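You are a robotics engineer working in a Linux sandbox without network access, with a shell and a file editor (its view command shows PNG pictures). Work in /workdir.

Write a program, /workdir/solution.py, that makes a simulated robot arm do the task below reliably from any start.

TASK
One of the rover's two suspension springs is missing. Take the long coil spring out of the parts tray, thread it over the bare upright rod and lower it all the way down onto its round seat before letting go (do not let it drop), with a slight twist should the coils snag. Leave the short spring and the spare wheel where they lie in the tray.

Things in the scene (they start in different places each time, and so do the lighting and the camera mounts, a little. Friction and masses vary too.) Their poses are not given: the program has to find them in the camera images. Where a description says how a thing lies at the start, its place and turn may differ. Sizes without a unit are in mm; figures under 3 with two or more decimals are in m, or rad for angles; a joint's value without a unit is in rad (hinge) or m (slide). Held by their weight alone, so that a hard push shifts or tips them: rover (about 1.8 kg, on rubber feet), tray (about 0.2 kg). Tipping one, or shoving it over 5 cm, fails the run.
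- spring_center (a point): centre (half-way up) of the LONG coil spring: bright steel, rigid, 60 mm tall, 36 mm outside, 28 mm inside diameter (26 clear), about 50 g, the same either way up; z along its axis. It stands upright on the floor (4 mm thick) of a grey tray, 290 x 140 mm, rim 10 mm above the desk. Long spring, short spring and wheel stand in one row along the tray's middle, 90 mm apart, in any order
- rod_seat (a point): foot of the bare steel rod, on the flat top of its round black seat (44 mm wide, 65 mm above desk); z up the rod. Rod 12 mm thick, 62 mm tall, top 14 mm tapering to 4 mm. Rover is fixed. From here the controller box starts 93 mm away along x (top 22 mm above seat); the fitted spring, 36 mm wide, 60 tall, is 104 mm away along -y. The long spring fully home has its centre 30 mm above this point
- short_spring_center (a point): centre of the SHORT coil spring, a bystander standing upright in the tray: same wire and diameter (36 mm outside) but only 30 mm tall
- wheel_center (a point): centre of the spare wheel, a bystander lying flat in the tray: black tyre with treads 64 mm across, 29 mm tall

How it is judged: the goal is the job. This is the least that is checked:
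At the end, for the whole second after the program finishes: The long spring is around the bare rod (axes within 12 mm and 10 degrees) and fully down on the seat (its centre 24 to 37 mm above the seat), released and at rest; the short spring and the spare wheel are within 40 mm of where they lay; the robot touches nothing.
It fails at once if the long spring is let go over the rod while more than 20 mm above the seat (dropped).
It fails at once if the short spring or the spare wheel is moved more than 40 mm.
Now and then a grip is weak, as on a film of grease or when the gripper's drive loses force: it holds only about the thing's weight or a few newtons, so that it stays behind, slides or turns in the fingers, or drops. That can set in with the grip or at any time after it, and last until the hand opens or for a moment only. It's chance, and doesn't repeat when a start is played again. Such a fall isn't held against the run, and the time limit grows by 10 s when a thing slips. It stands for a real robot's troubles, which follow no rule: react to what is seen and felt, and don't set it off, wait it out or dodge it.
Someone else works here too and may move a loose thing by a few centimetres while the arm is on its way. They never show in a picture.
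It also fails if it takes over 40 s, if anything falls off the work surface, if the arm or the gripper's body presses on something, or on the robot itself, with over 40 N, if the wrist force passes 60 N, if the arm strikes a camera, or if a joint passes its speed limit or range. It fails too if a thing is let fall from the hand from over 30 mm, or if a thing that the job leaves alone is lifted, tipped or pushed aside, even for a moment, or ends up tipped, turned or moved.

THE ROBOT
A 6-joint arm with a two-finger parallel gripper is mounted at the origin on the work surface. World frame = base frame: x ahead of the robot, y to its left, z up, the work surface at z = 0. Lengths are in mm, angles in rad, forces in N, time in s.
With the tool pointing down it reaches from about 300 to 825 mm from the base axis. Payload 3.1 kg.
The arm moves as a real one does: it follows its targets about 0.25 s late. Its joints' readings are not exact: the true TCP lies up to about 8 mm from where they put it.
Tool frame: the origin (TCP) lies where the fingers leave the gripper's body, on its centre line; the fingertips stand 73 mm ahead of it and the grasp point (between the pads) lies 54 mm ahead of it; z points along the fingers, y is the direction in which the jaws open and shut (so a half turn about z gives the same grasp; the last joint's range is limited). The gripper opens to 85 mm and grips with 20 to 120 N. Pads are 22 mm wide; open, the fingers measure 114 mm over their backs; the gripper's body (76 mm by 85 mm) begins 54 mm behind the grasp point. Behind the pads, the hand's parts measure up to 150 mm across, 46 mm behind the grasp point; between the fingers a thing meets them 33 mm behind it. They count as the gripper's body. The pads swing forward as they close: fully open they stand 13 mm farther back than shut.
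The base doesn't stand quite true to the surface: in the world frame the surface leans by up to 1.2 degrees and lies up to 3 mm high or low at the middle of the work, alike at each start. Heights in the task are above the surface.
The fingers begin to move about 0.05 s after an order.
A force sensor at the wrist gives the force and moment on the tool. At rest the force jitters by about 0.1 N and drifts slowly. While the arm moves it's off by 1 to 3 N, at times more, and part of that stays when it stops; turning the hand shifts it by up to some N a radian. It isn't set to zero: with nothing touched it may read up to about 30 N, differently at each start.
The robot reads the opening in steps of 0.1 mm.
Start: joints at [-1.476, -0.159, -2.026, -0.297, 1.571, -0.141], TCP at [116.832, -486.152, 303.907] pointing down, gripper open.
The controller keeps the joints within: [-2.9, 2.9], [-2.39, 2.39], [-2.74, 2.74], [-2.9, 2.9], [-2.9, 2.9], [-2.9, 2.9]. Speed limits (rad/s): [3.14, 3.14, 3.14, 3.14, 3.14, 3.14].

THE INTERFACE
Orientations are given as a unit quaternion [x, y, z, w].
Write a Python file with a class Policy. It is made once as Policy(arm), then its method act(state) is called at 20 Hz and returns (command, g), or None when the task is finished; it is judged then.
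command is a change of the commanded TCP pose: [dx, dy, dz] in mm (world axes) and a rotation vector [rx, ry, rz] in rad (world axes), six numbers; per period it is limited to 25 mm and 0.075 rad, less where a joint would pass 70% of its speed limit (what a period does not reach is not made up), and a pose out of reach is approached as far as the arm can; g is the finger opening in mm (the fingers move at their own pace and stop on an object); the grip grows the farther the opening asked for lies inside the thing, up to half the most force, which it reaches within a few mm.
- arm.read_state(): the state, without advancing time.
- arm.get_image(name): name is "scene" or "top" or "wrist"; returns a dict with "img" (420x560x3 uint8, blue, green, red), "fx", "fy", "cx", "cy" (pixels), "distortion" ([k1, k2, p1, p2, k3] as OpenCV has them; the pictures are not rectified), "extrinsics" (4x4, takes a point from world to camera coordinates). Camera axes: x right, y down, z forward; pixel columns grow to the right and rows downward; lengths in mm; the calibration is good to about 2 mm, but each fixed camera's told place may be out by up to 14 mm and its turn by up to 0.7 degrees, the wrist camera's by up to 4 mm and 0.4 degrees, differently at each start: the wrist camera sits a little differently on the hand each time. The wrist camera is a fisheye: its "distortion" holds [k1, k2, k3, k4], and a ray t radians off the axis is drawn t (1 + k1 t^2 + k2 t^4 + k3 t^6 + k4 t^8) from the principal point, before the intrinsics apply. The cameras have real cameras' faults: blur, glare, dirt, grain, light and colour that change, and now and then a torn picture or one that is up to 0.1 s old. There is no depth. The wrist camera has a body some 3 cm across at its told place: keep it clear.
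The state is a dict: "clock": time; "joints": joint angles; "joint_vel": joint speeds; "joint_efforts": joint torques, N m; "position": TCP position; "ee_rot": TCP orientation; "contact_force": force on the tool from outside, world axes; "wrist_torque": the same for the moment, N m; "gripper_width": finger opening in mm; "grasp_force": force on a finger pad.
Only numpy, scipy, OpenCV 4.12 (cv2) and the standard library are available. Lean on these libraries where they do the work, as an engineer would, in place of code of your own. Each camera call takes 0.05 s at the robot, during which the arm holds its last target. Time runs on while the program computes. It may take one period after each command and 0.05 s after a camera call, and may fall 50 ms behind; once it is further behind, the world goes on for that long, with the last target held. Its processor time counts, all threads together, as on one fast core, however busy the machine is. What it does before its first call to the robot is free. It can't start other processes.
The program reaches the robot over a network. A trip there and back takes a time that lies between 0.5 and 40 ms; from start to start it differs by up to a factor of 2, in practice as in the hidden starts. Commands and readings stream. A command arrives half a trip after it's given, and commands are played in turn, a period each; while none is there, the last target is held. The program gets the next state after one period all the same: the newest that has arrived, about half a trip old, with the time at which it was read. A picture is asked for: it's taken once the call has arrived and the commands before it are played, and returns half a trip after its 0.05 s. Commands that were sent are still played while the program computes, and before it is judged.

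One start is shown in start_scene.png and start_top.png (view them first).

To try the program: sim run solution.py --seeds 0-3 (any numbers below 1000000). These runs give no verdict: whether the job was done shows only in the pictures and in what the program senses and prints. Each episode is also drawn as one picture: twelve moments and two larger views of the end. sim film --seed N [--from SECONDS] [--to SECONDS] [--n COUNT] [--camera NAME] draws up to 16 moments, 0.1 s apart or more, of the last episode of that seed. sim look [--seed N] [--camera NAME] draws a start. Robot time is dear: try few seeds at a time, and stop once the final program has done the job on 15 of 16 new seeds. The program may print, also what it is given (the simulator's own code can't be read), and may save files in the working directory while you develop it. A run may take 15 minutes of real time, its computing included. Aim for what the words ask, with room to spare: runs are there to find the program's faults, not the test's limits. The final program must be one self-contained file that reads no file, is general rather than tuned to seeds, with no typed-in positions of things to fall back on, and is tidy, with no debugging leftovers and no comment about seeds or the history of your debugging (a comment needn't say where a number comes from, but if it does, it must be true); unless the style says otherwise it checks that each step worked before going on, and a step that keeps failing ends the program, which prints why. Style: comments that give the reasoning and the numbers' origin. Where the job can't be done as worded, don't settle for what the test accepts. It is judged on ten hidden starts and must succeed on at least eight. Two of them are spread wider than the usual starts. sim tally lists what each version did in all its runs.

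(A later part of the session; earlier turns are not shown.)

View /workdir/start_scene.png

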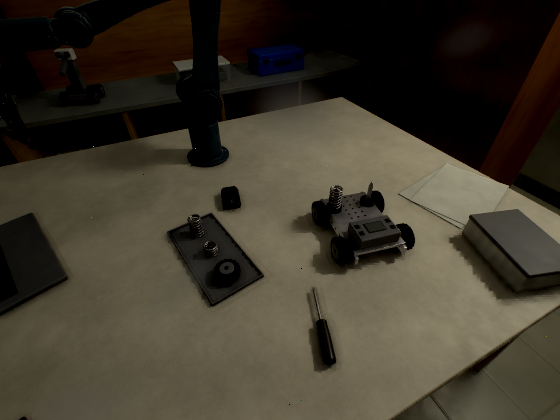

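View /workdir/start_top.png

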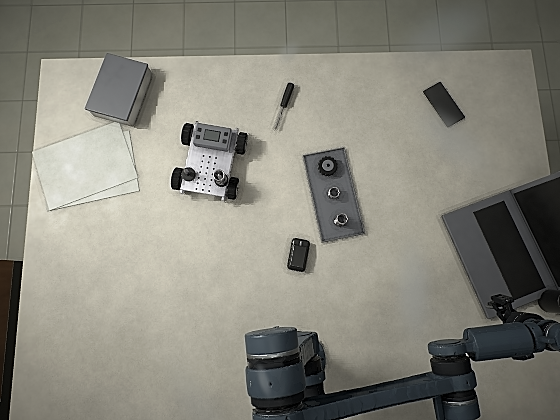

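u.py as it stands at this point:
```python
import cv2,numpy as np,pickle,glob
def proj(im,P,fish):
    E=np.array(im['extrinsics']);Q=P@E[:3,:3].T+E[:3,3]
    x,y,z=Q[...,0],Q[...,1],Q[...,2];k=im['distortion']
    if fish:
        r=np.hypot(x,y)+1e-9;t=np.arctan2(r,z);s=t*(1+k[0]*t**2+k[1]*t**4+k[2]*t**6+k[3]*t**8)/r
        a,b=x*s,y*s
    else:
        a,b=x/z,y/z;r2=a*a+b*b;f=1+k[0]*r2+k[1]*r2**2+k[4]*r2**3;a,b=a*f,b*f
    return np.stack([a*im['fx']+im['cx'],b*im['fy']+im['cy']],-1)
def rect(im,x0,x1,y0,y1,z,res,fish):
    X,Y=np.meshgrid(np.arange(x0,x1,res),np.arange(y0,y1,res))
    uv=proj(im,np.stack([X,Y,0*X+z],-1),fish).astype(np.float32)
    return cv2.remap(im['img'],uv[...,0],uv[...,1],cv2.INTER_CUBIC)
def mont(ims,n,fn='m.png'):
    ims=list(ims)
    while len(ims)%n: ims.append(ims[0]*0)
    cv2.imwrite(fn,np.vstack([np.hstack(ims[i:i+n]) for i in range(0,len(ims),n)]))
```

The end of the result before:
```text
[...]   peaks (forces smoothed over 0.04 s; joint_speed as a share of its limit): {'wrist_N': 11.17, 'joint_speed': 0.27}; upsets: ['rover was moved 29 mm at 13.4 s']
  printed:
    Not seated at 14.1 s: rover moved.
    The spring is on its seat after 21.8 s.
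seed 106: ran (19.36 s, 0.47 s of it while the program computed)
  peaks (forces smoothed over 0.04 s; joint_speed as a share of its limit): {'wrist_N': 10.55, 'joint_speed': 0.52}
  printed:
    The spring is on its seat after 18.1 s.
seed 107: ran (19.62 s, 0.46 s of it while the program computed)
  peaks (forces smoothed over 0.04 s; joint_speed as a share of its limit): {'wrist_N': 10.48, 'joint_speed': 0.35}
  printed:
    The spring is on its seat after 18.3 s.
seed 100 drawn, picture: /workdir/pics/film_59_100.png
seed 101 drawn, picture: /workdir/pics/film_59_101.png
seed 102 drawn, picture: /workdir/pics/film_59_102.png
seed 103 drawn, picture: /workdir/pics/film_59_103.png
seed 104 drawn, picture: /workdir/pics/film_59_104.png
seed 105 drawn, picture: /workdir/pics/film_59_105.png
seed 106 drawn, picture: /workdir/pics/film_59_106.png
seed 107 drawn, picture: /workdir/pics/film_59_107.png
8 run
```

```bash
cd /workdir; sim run solution.py --seeds 108-115 | grep -v drawn; python3 -c "
from u import *
for a,n in((100,'m.png'),(108,'m2.png')):
    mont([cv2.imread(sorted(glob.glob(f'pics/film_*_{s}.png'))[-1])[675:] for s in range(a,a+8)],2,n)"
```

View /workdir/m.png

View /workdir/m2.png

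```text
seed 108: ran (19.04 s, 0.64 s of it while the program computed)
  peaks (forces smoothed over 0.04 s; joint_speed as a share of its limit): {'wrist_N': 10.18, 'joint_speed': 0.34}; upsets: ['rover was moved 27 mm at 10.4 s']
  printed:
    The spring is on its seat after 17.7 s.
seed 109: ran (19.28 s, 0.47 s of it while the program computed)
  peaks (forces smoothed over 0.04 s; joint_speed as a share of its limit): {'wrist_N': 9.9, 'joint_speed': 0.42}
  printed:
    The spring is on its seat after 18.0 s.
seed 110: ran (28.29 s, 0.68 s of it while the program computed)
  peaks (forces smoothed over 0.04 s; joint_speed as a share of its limit): {'wrist_N': 9.68, 'joint_speed': 0.32}
  printed:
    The spring slipped out at 8.7 s.
    The spring is on its seat after 27.0 s.
seed 111: ran (19.29 s, 0.7 s of it while the program computed)
  peaks (forces smoothed over 0.04 s; joint_speed as a share of its limit): {'wrist_N': 10.92, 'joint_speed': 0.36}
  printed:
    The spring is on its seat after 18.0 s.
seed 112: ran (20.12 s, 0.42 s of it while the program computed)
  peaks (forces smoothed over 0.04 s; joint_speed as a share of its limit): {'wrist_N': 10.99, 'joint_speed': 0.31}
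  printed:
    The spring is on its seat after 18.8 s.
seed 113: ran (19.77 s, 0.38 s of it while the program computed)
  peaks (forces smoothed over 0.04 s; joint_speed as a share of its limit): {'wrist_N': 11.02, 'joint_speed': 0.33}
  printed:
    The spring is on its seat after 18.5 s.
seed 114: ran (19.58 s, 0.48 s of it while the program computed)
  peaks (forces smoothed over 0.04 s; joint_speed as a share of its limit): {'wrist_N': 9.77, 'joint_speed': 0.3}
  printed:
    The spring is on its seat after 18.3 s.
seed 115: ran (19.0 s, 0.44 s of it while the program computed)
  peaks (forces smoothed over 0.04 s; joint_speed as a share of its limit): {'wrist_N': 12.82, 'joint_speed': 0.32}
  printed:
    The spring is on its seat after 17.7 s.
8 run
```

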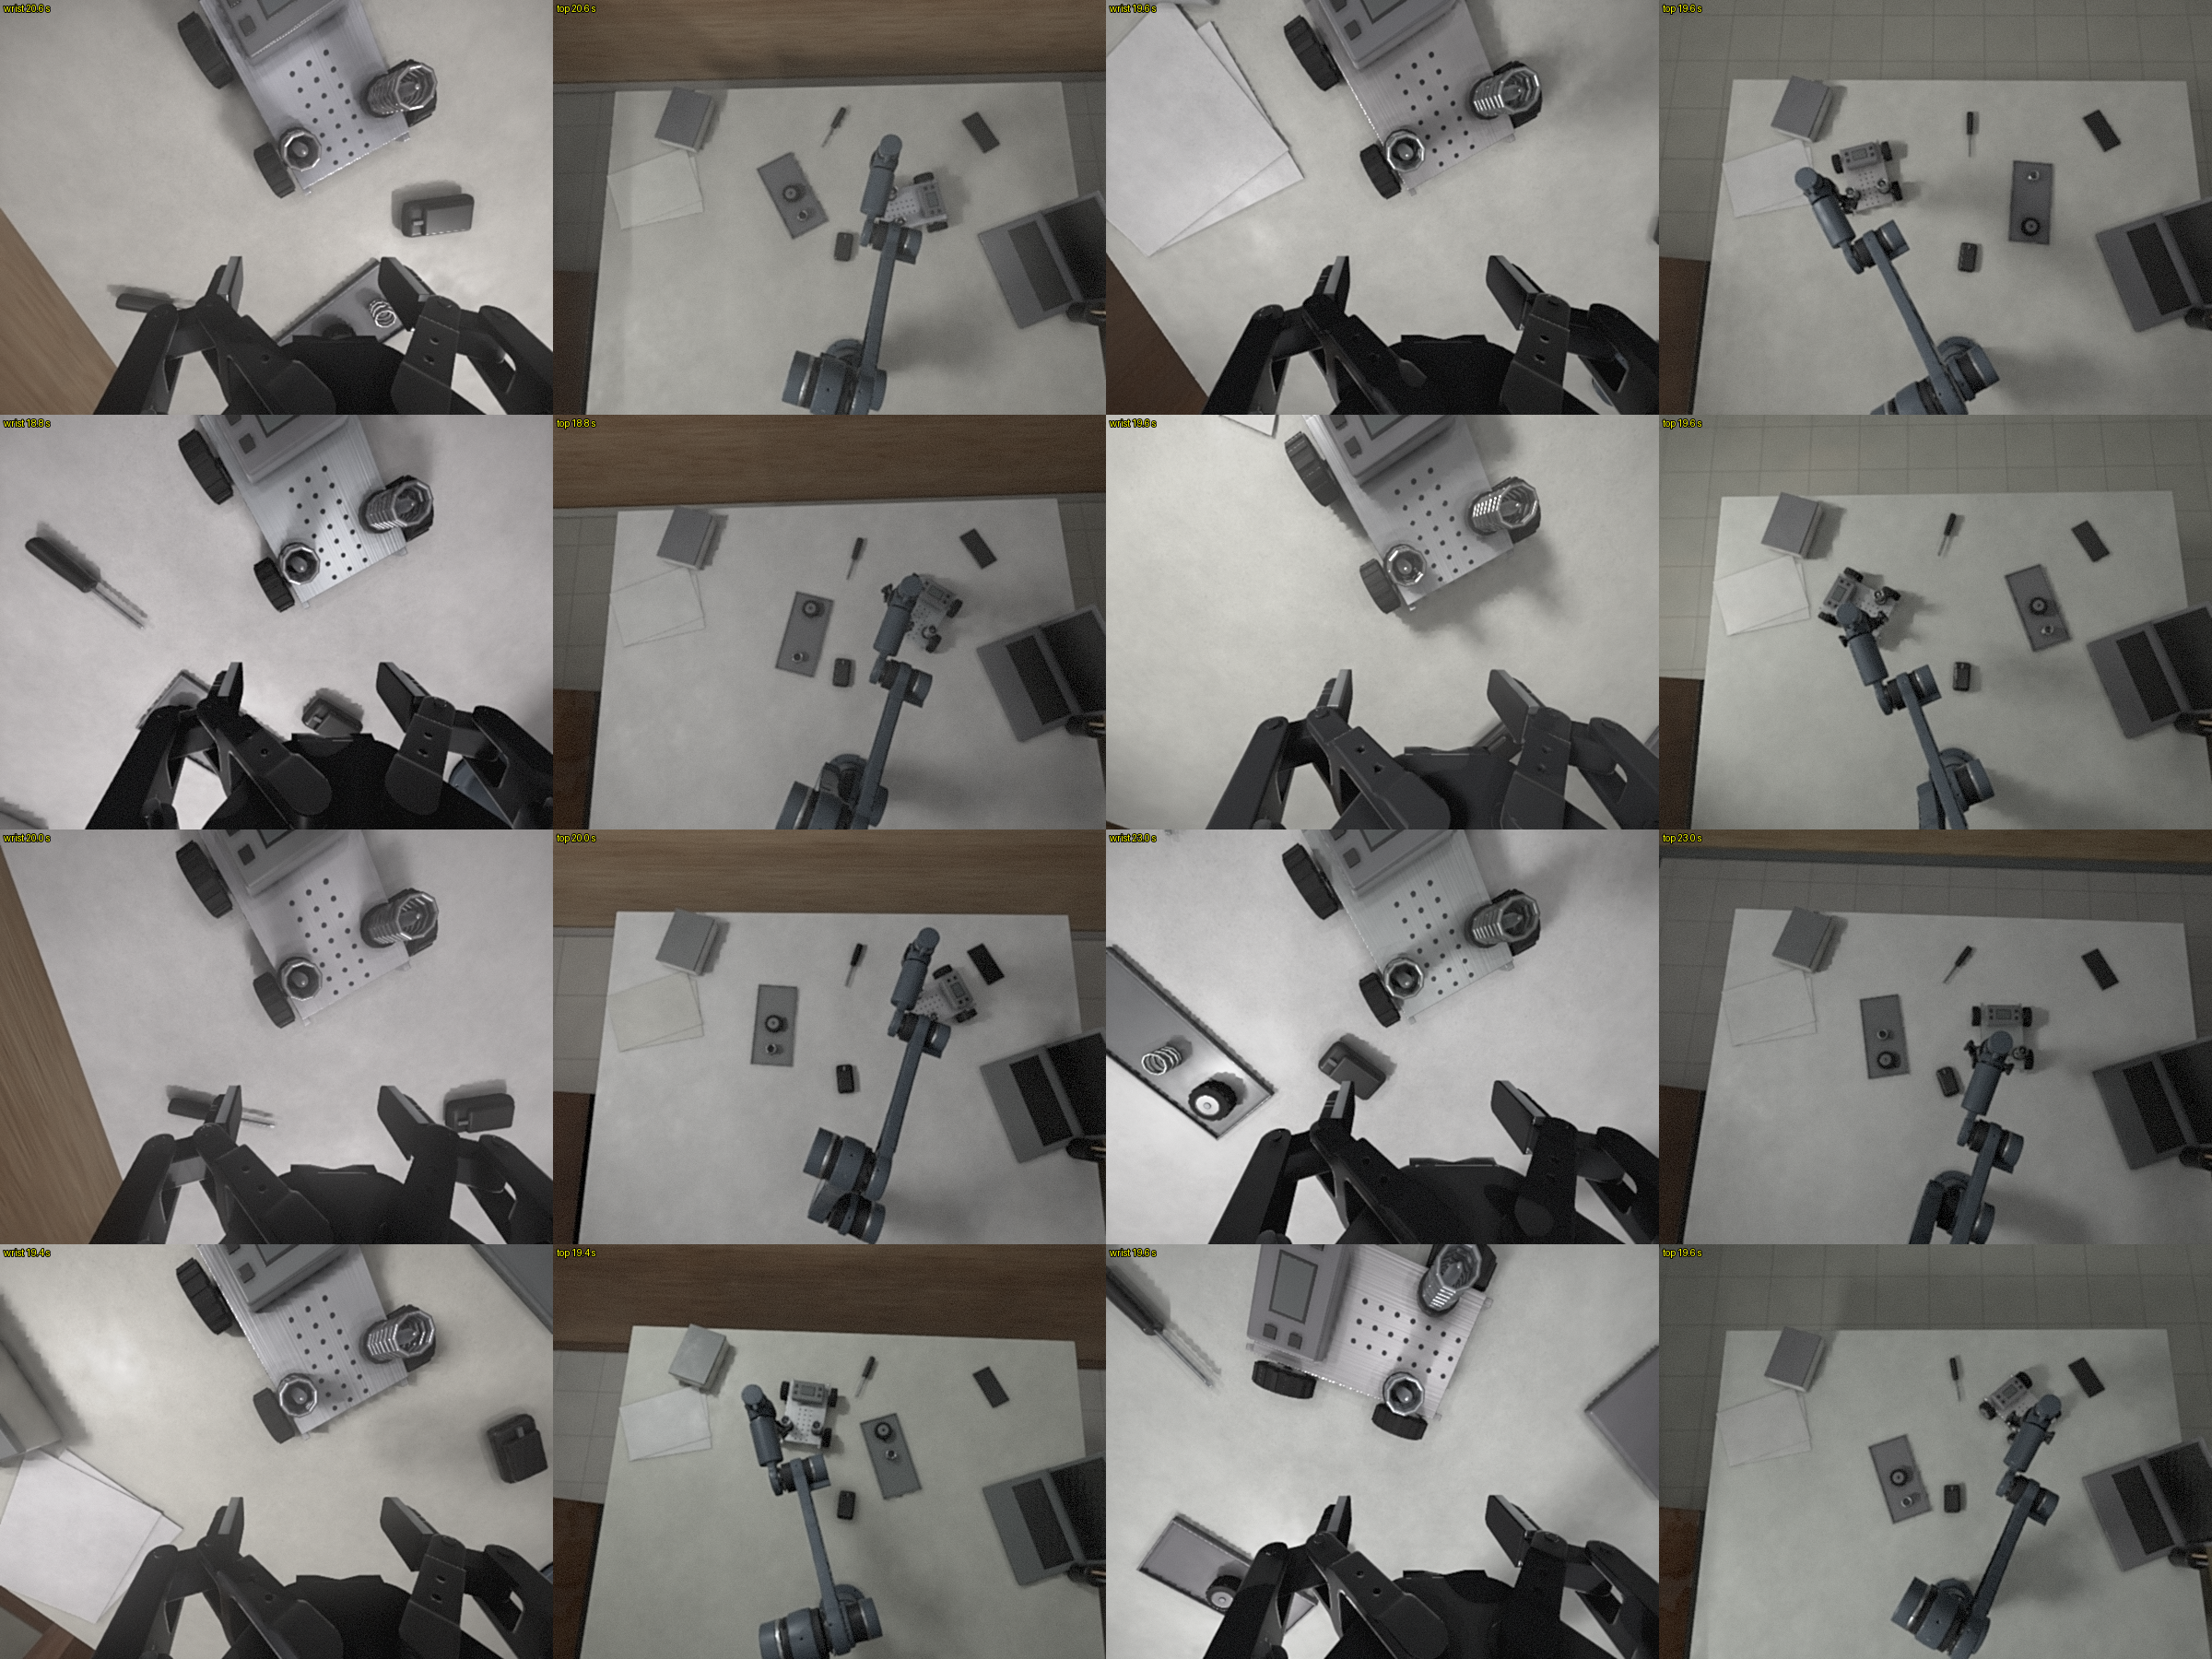

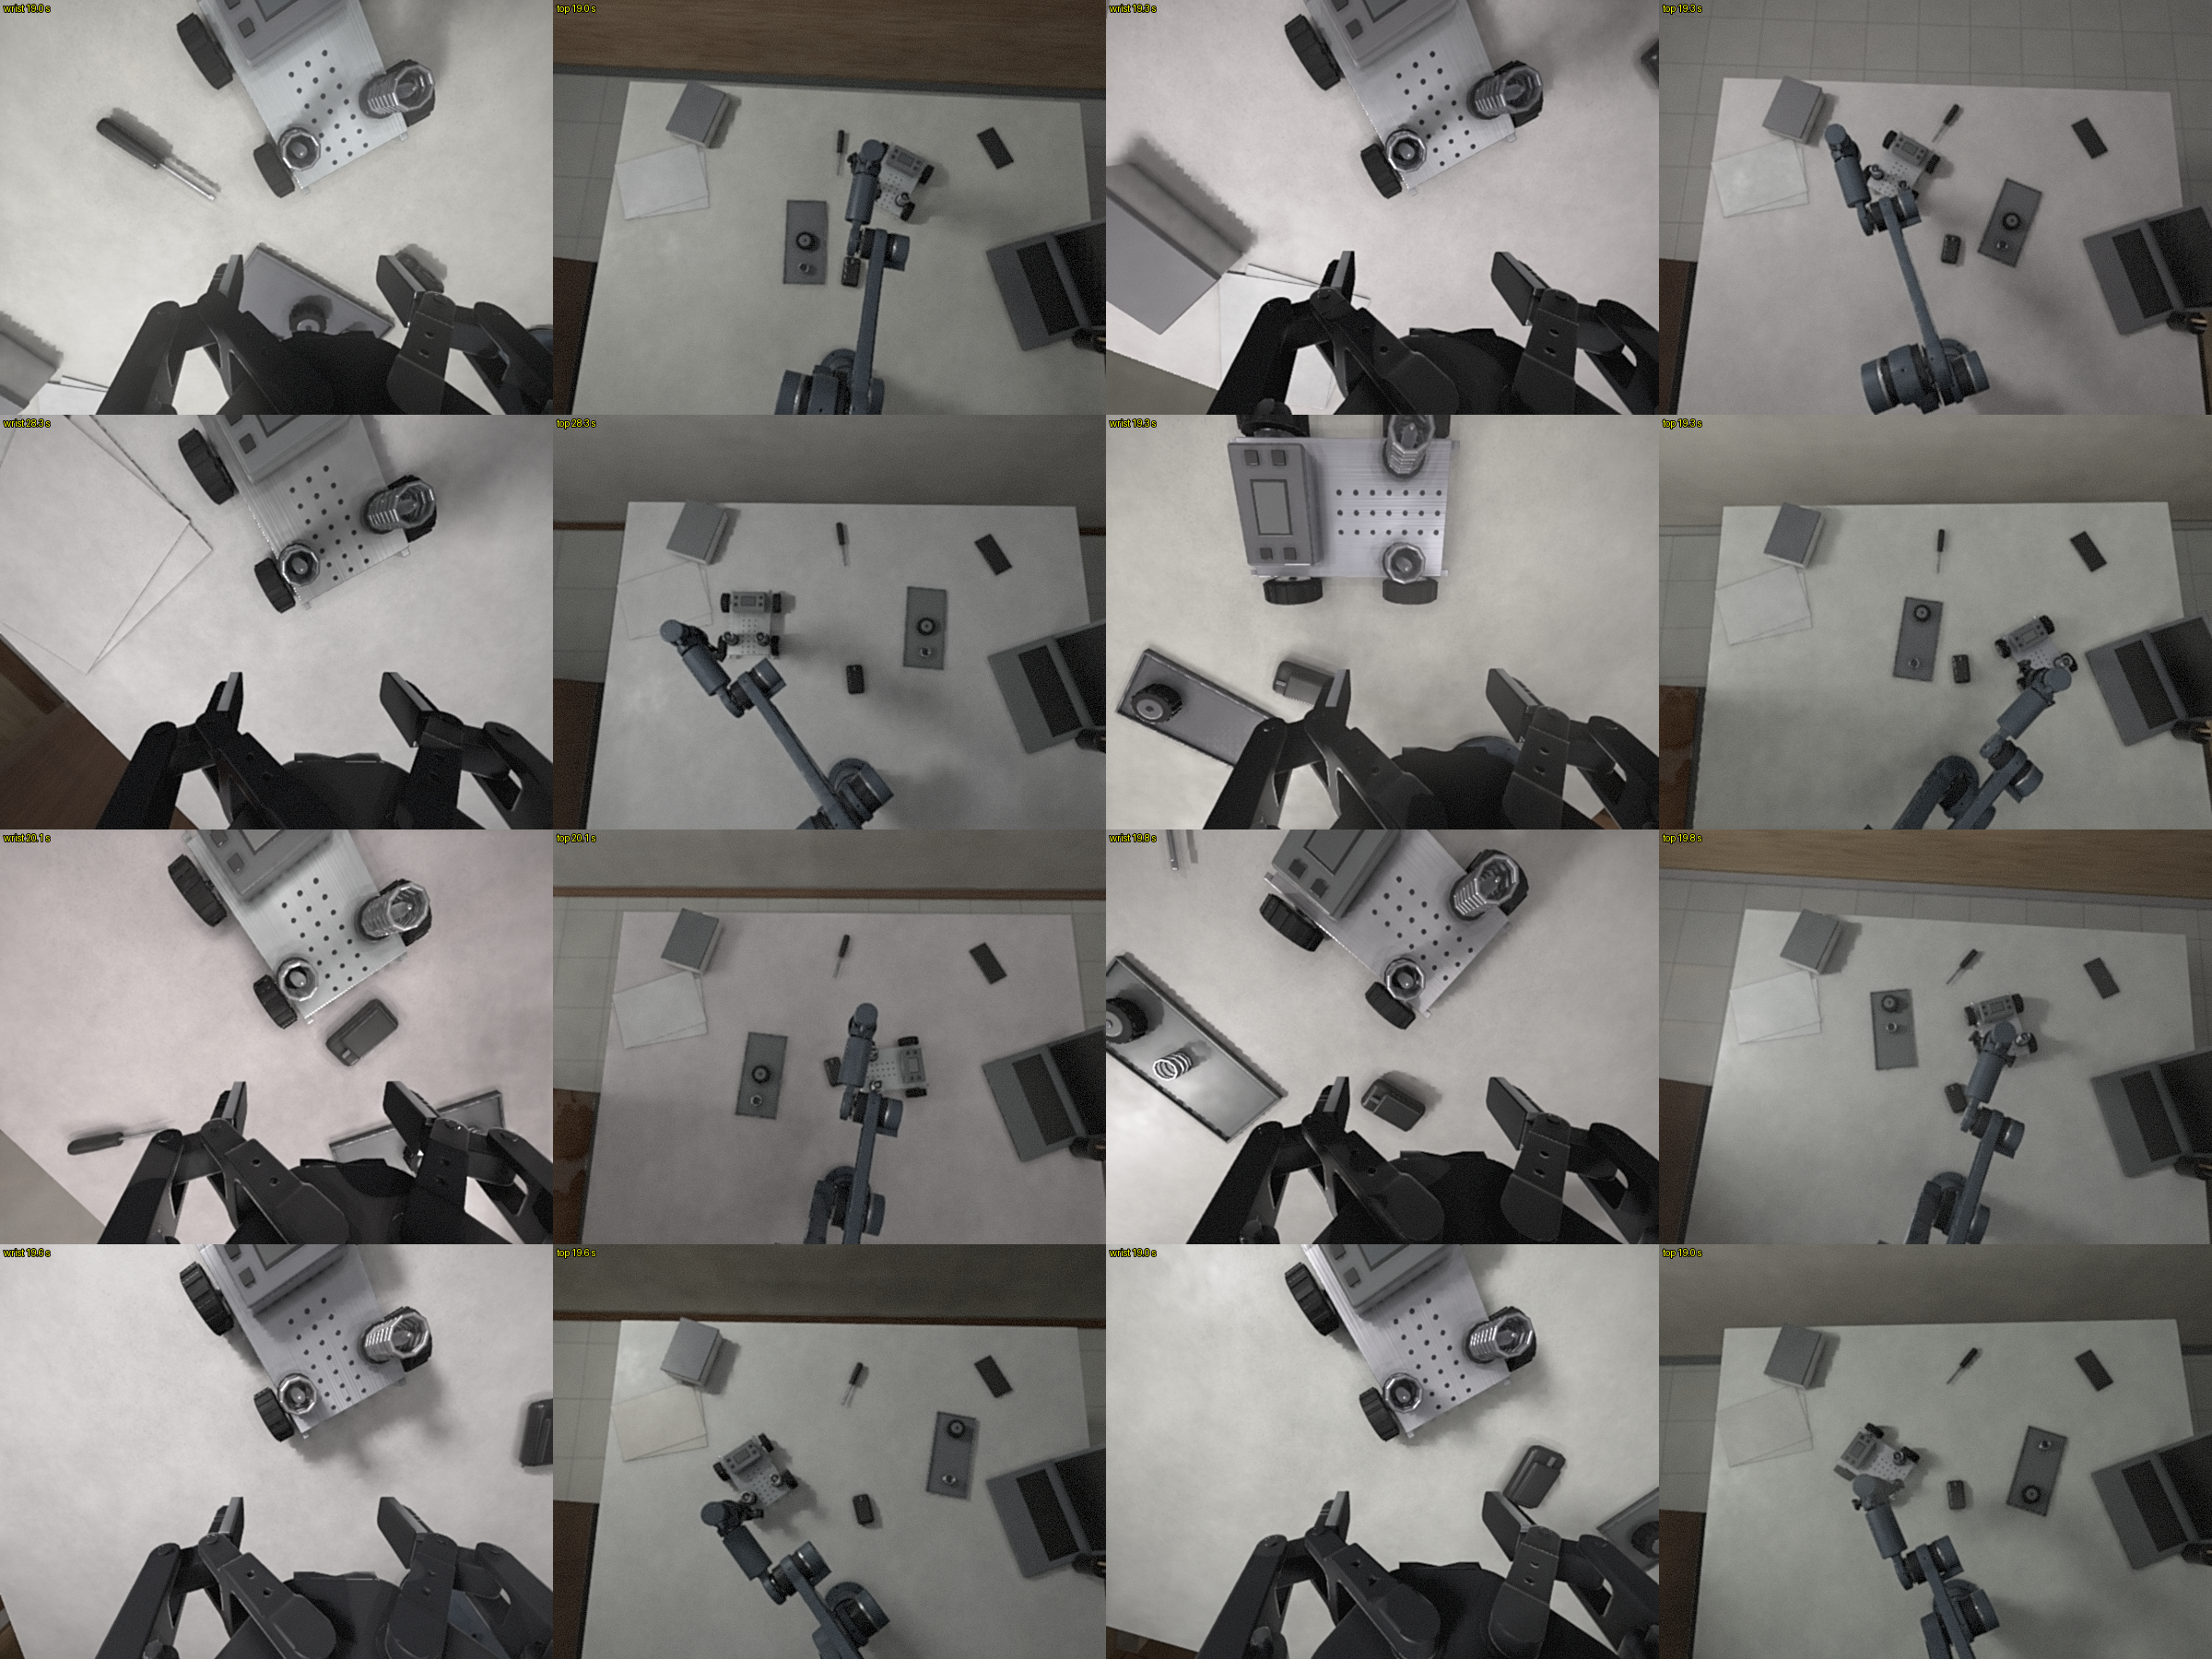

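```bash
cd /workdir; sim film --seed 110 --from 7.9 --to 9.6 --n 8 --camera wrist; cp $(ls -t pics/part_* | head -1) m.png; sim tally | tail -25; grep -n -i -E "seed|open\(|pickle|debug" solution.py
```

View /workdir/m.png

```text
picture: /workdir/pics/part_4_110.png
version 1, probe0.py: 1 runs, on seeds 0; peak wrist force 4 N, highest fall 0 mm, largest shift of a thing to be left alone 0 mm
version 2, probe1.py: 24 runs, on seeds 0-23; peak wrist force 0 N, highest fall 0 mm, largest shift of a thing to be left alone 0 mm
version 3, probe2.py: 4 runs, on seeds 1-4; peak wrist force 4 N, highest fall 0 mm, largest shift of a thing to be left alone 0 mm
version 4, dev.py: 4 runs, on seeds 5-8; peak wrist force 13 N, highest fall 13 mm, largest shift of a thing to be left alone 0 mm
version 5, dev.py: 6 runs, on seeds 9-14; peak wrist force 4 N, highest fall 130 mm, largest shift of a thing to be left alone 6 mm
version 6, dev.py: 4 runs, on seeds 9-12; peak wrist force 56 N, highest fall 143 mm, largest shift of a thing to be left alone 8 mm
version 7, dev.py: 4 runs, on seeds 10-11,13-14; peak wrist force 18 N, highest fall 144 mm, largest shift of a thing to be left alone 2 mm
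version 8, dev.py: 2 runs, on seeds 10,14; peak wrist force 11 N, highest fall 70 mm, largest shift of a thing to be left alone 0 mm
version 9, dev.py: 1 runs, on seeds 15; peak wrist force 20 N, highest fall 0 mm, largest shift of a thing to be left alone 0 mm
version 10, dev.py: 1 runs, on seeds 16; peak wrist force 9 N, highest fall 2 mm, largest shift of a thing to be left alone 0 mm
version 11, solution.py as it stands: 16 runs, on seeds 100-115; peak wrist force 13 N, highest fall 0 mm, largest shift of a thing to be left alone 0 mm
```

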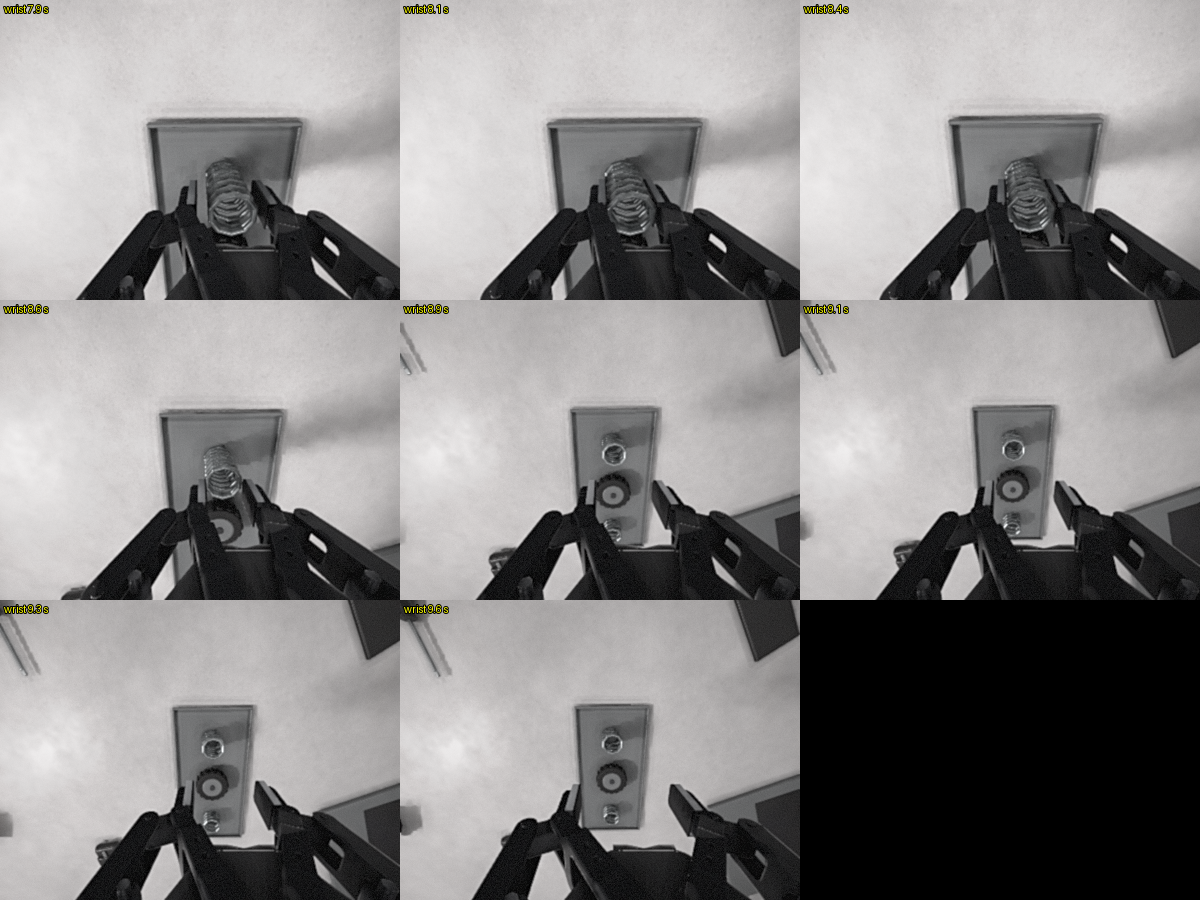

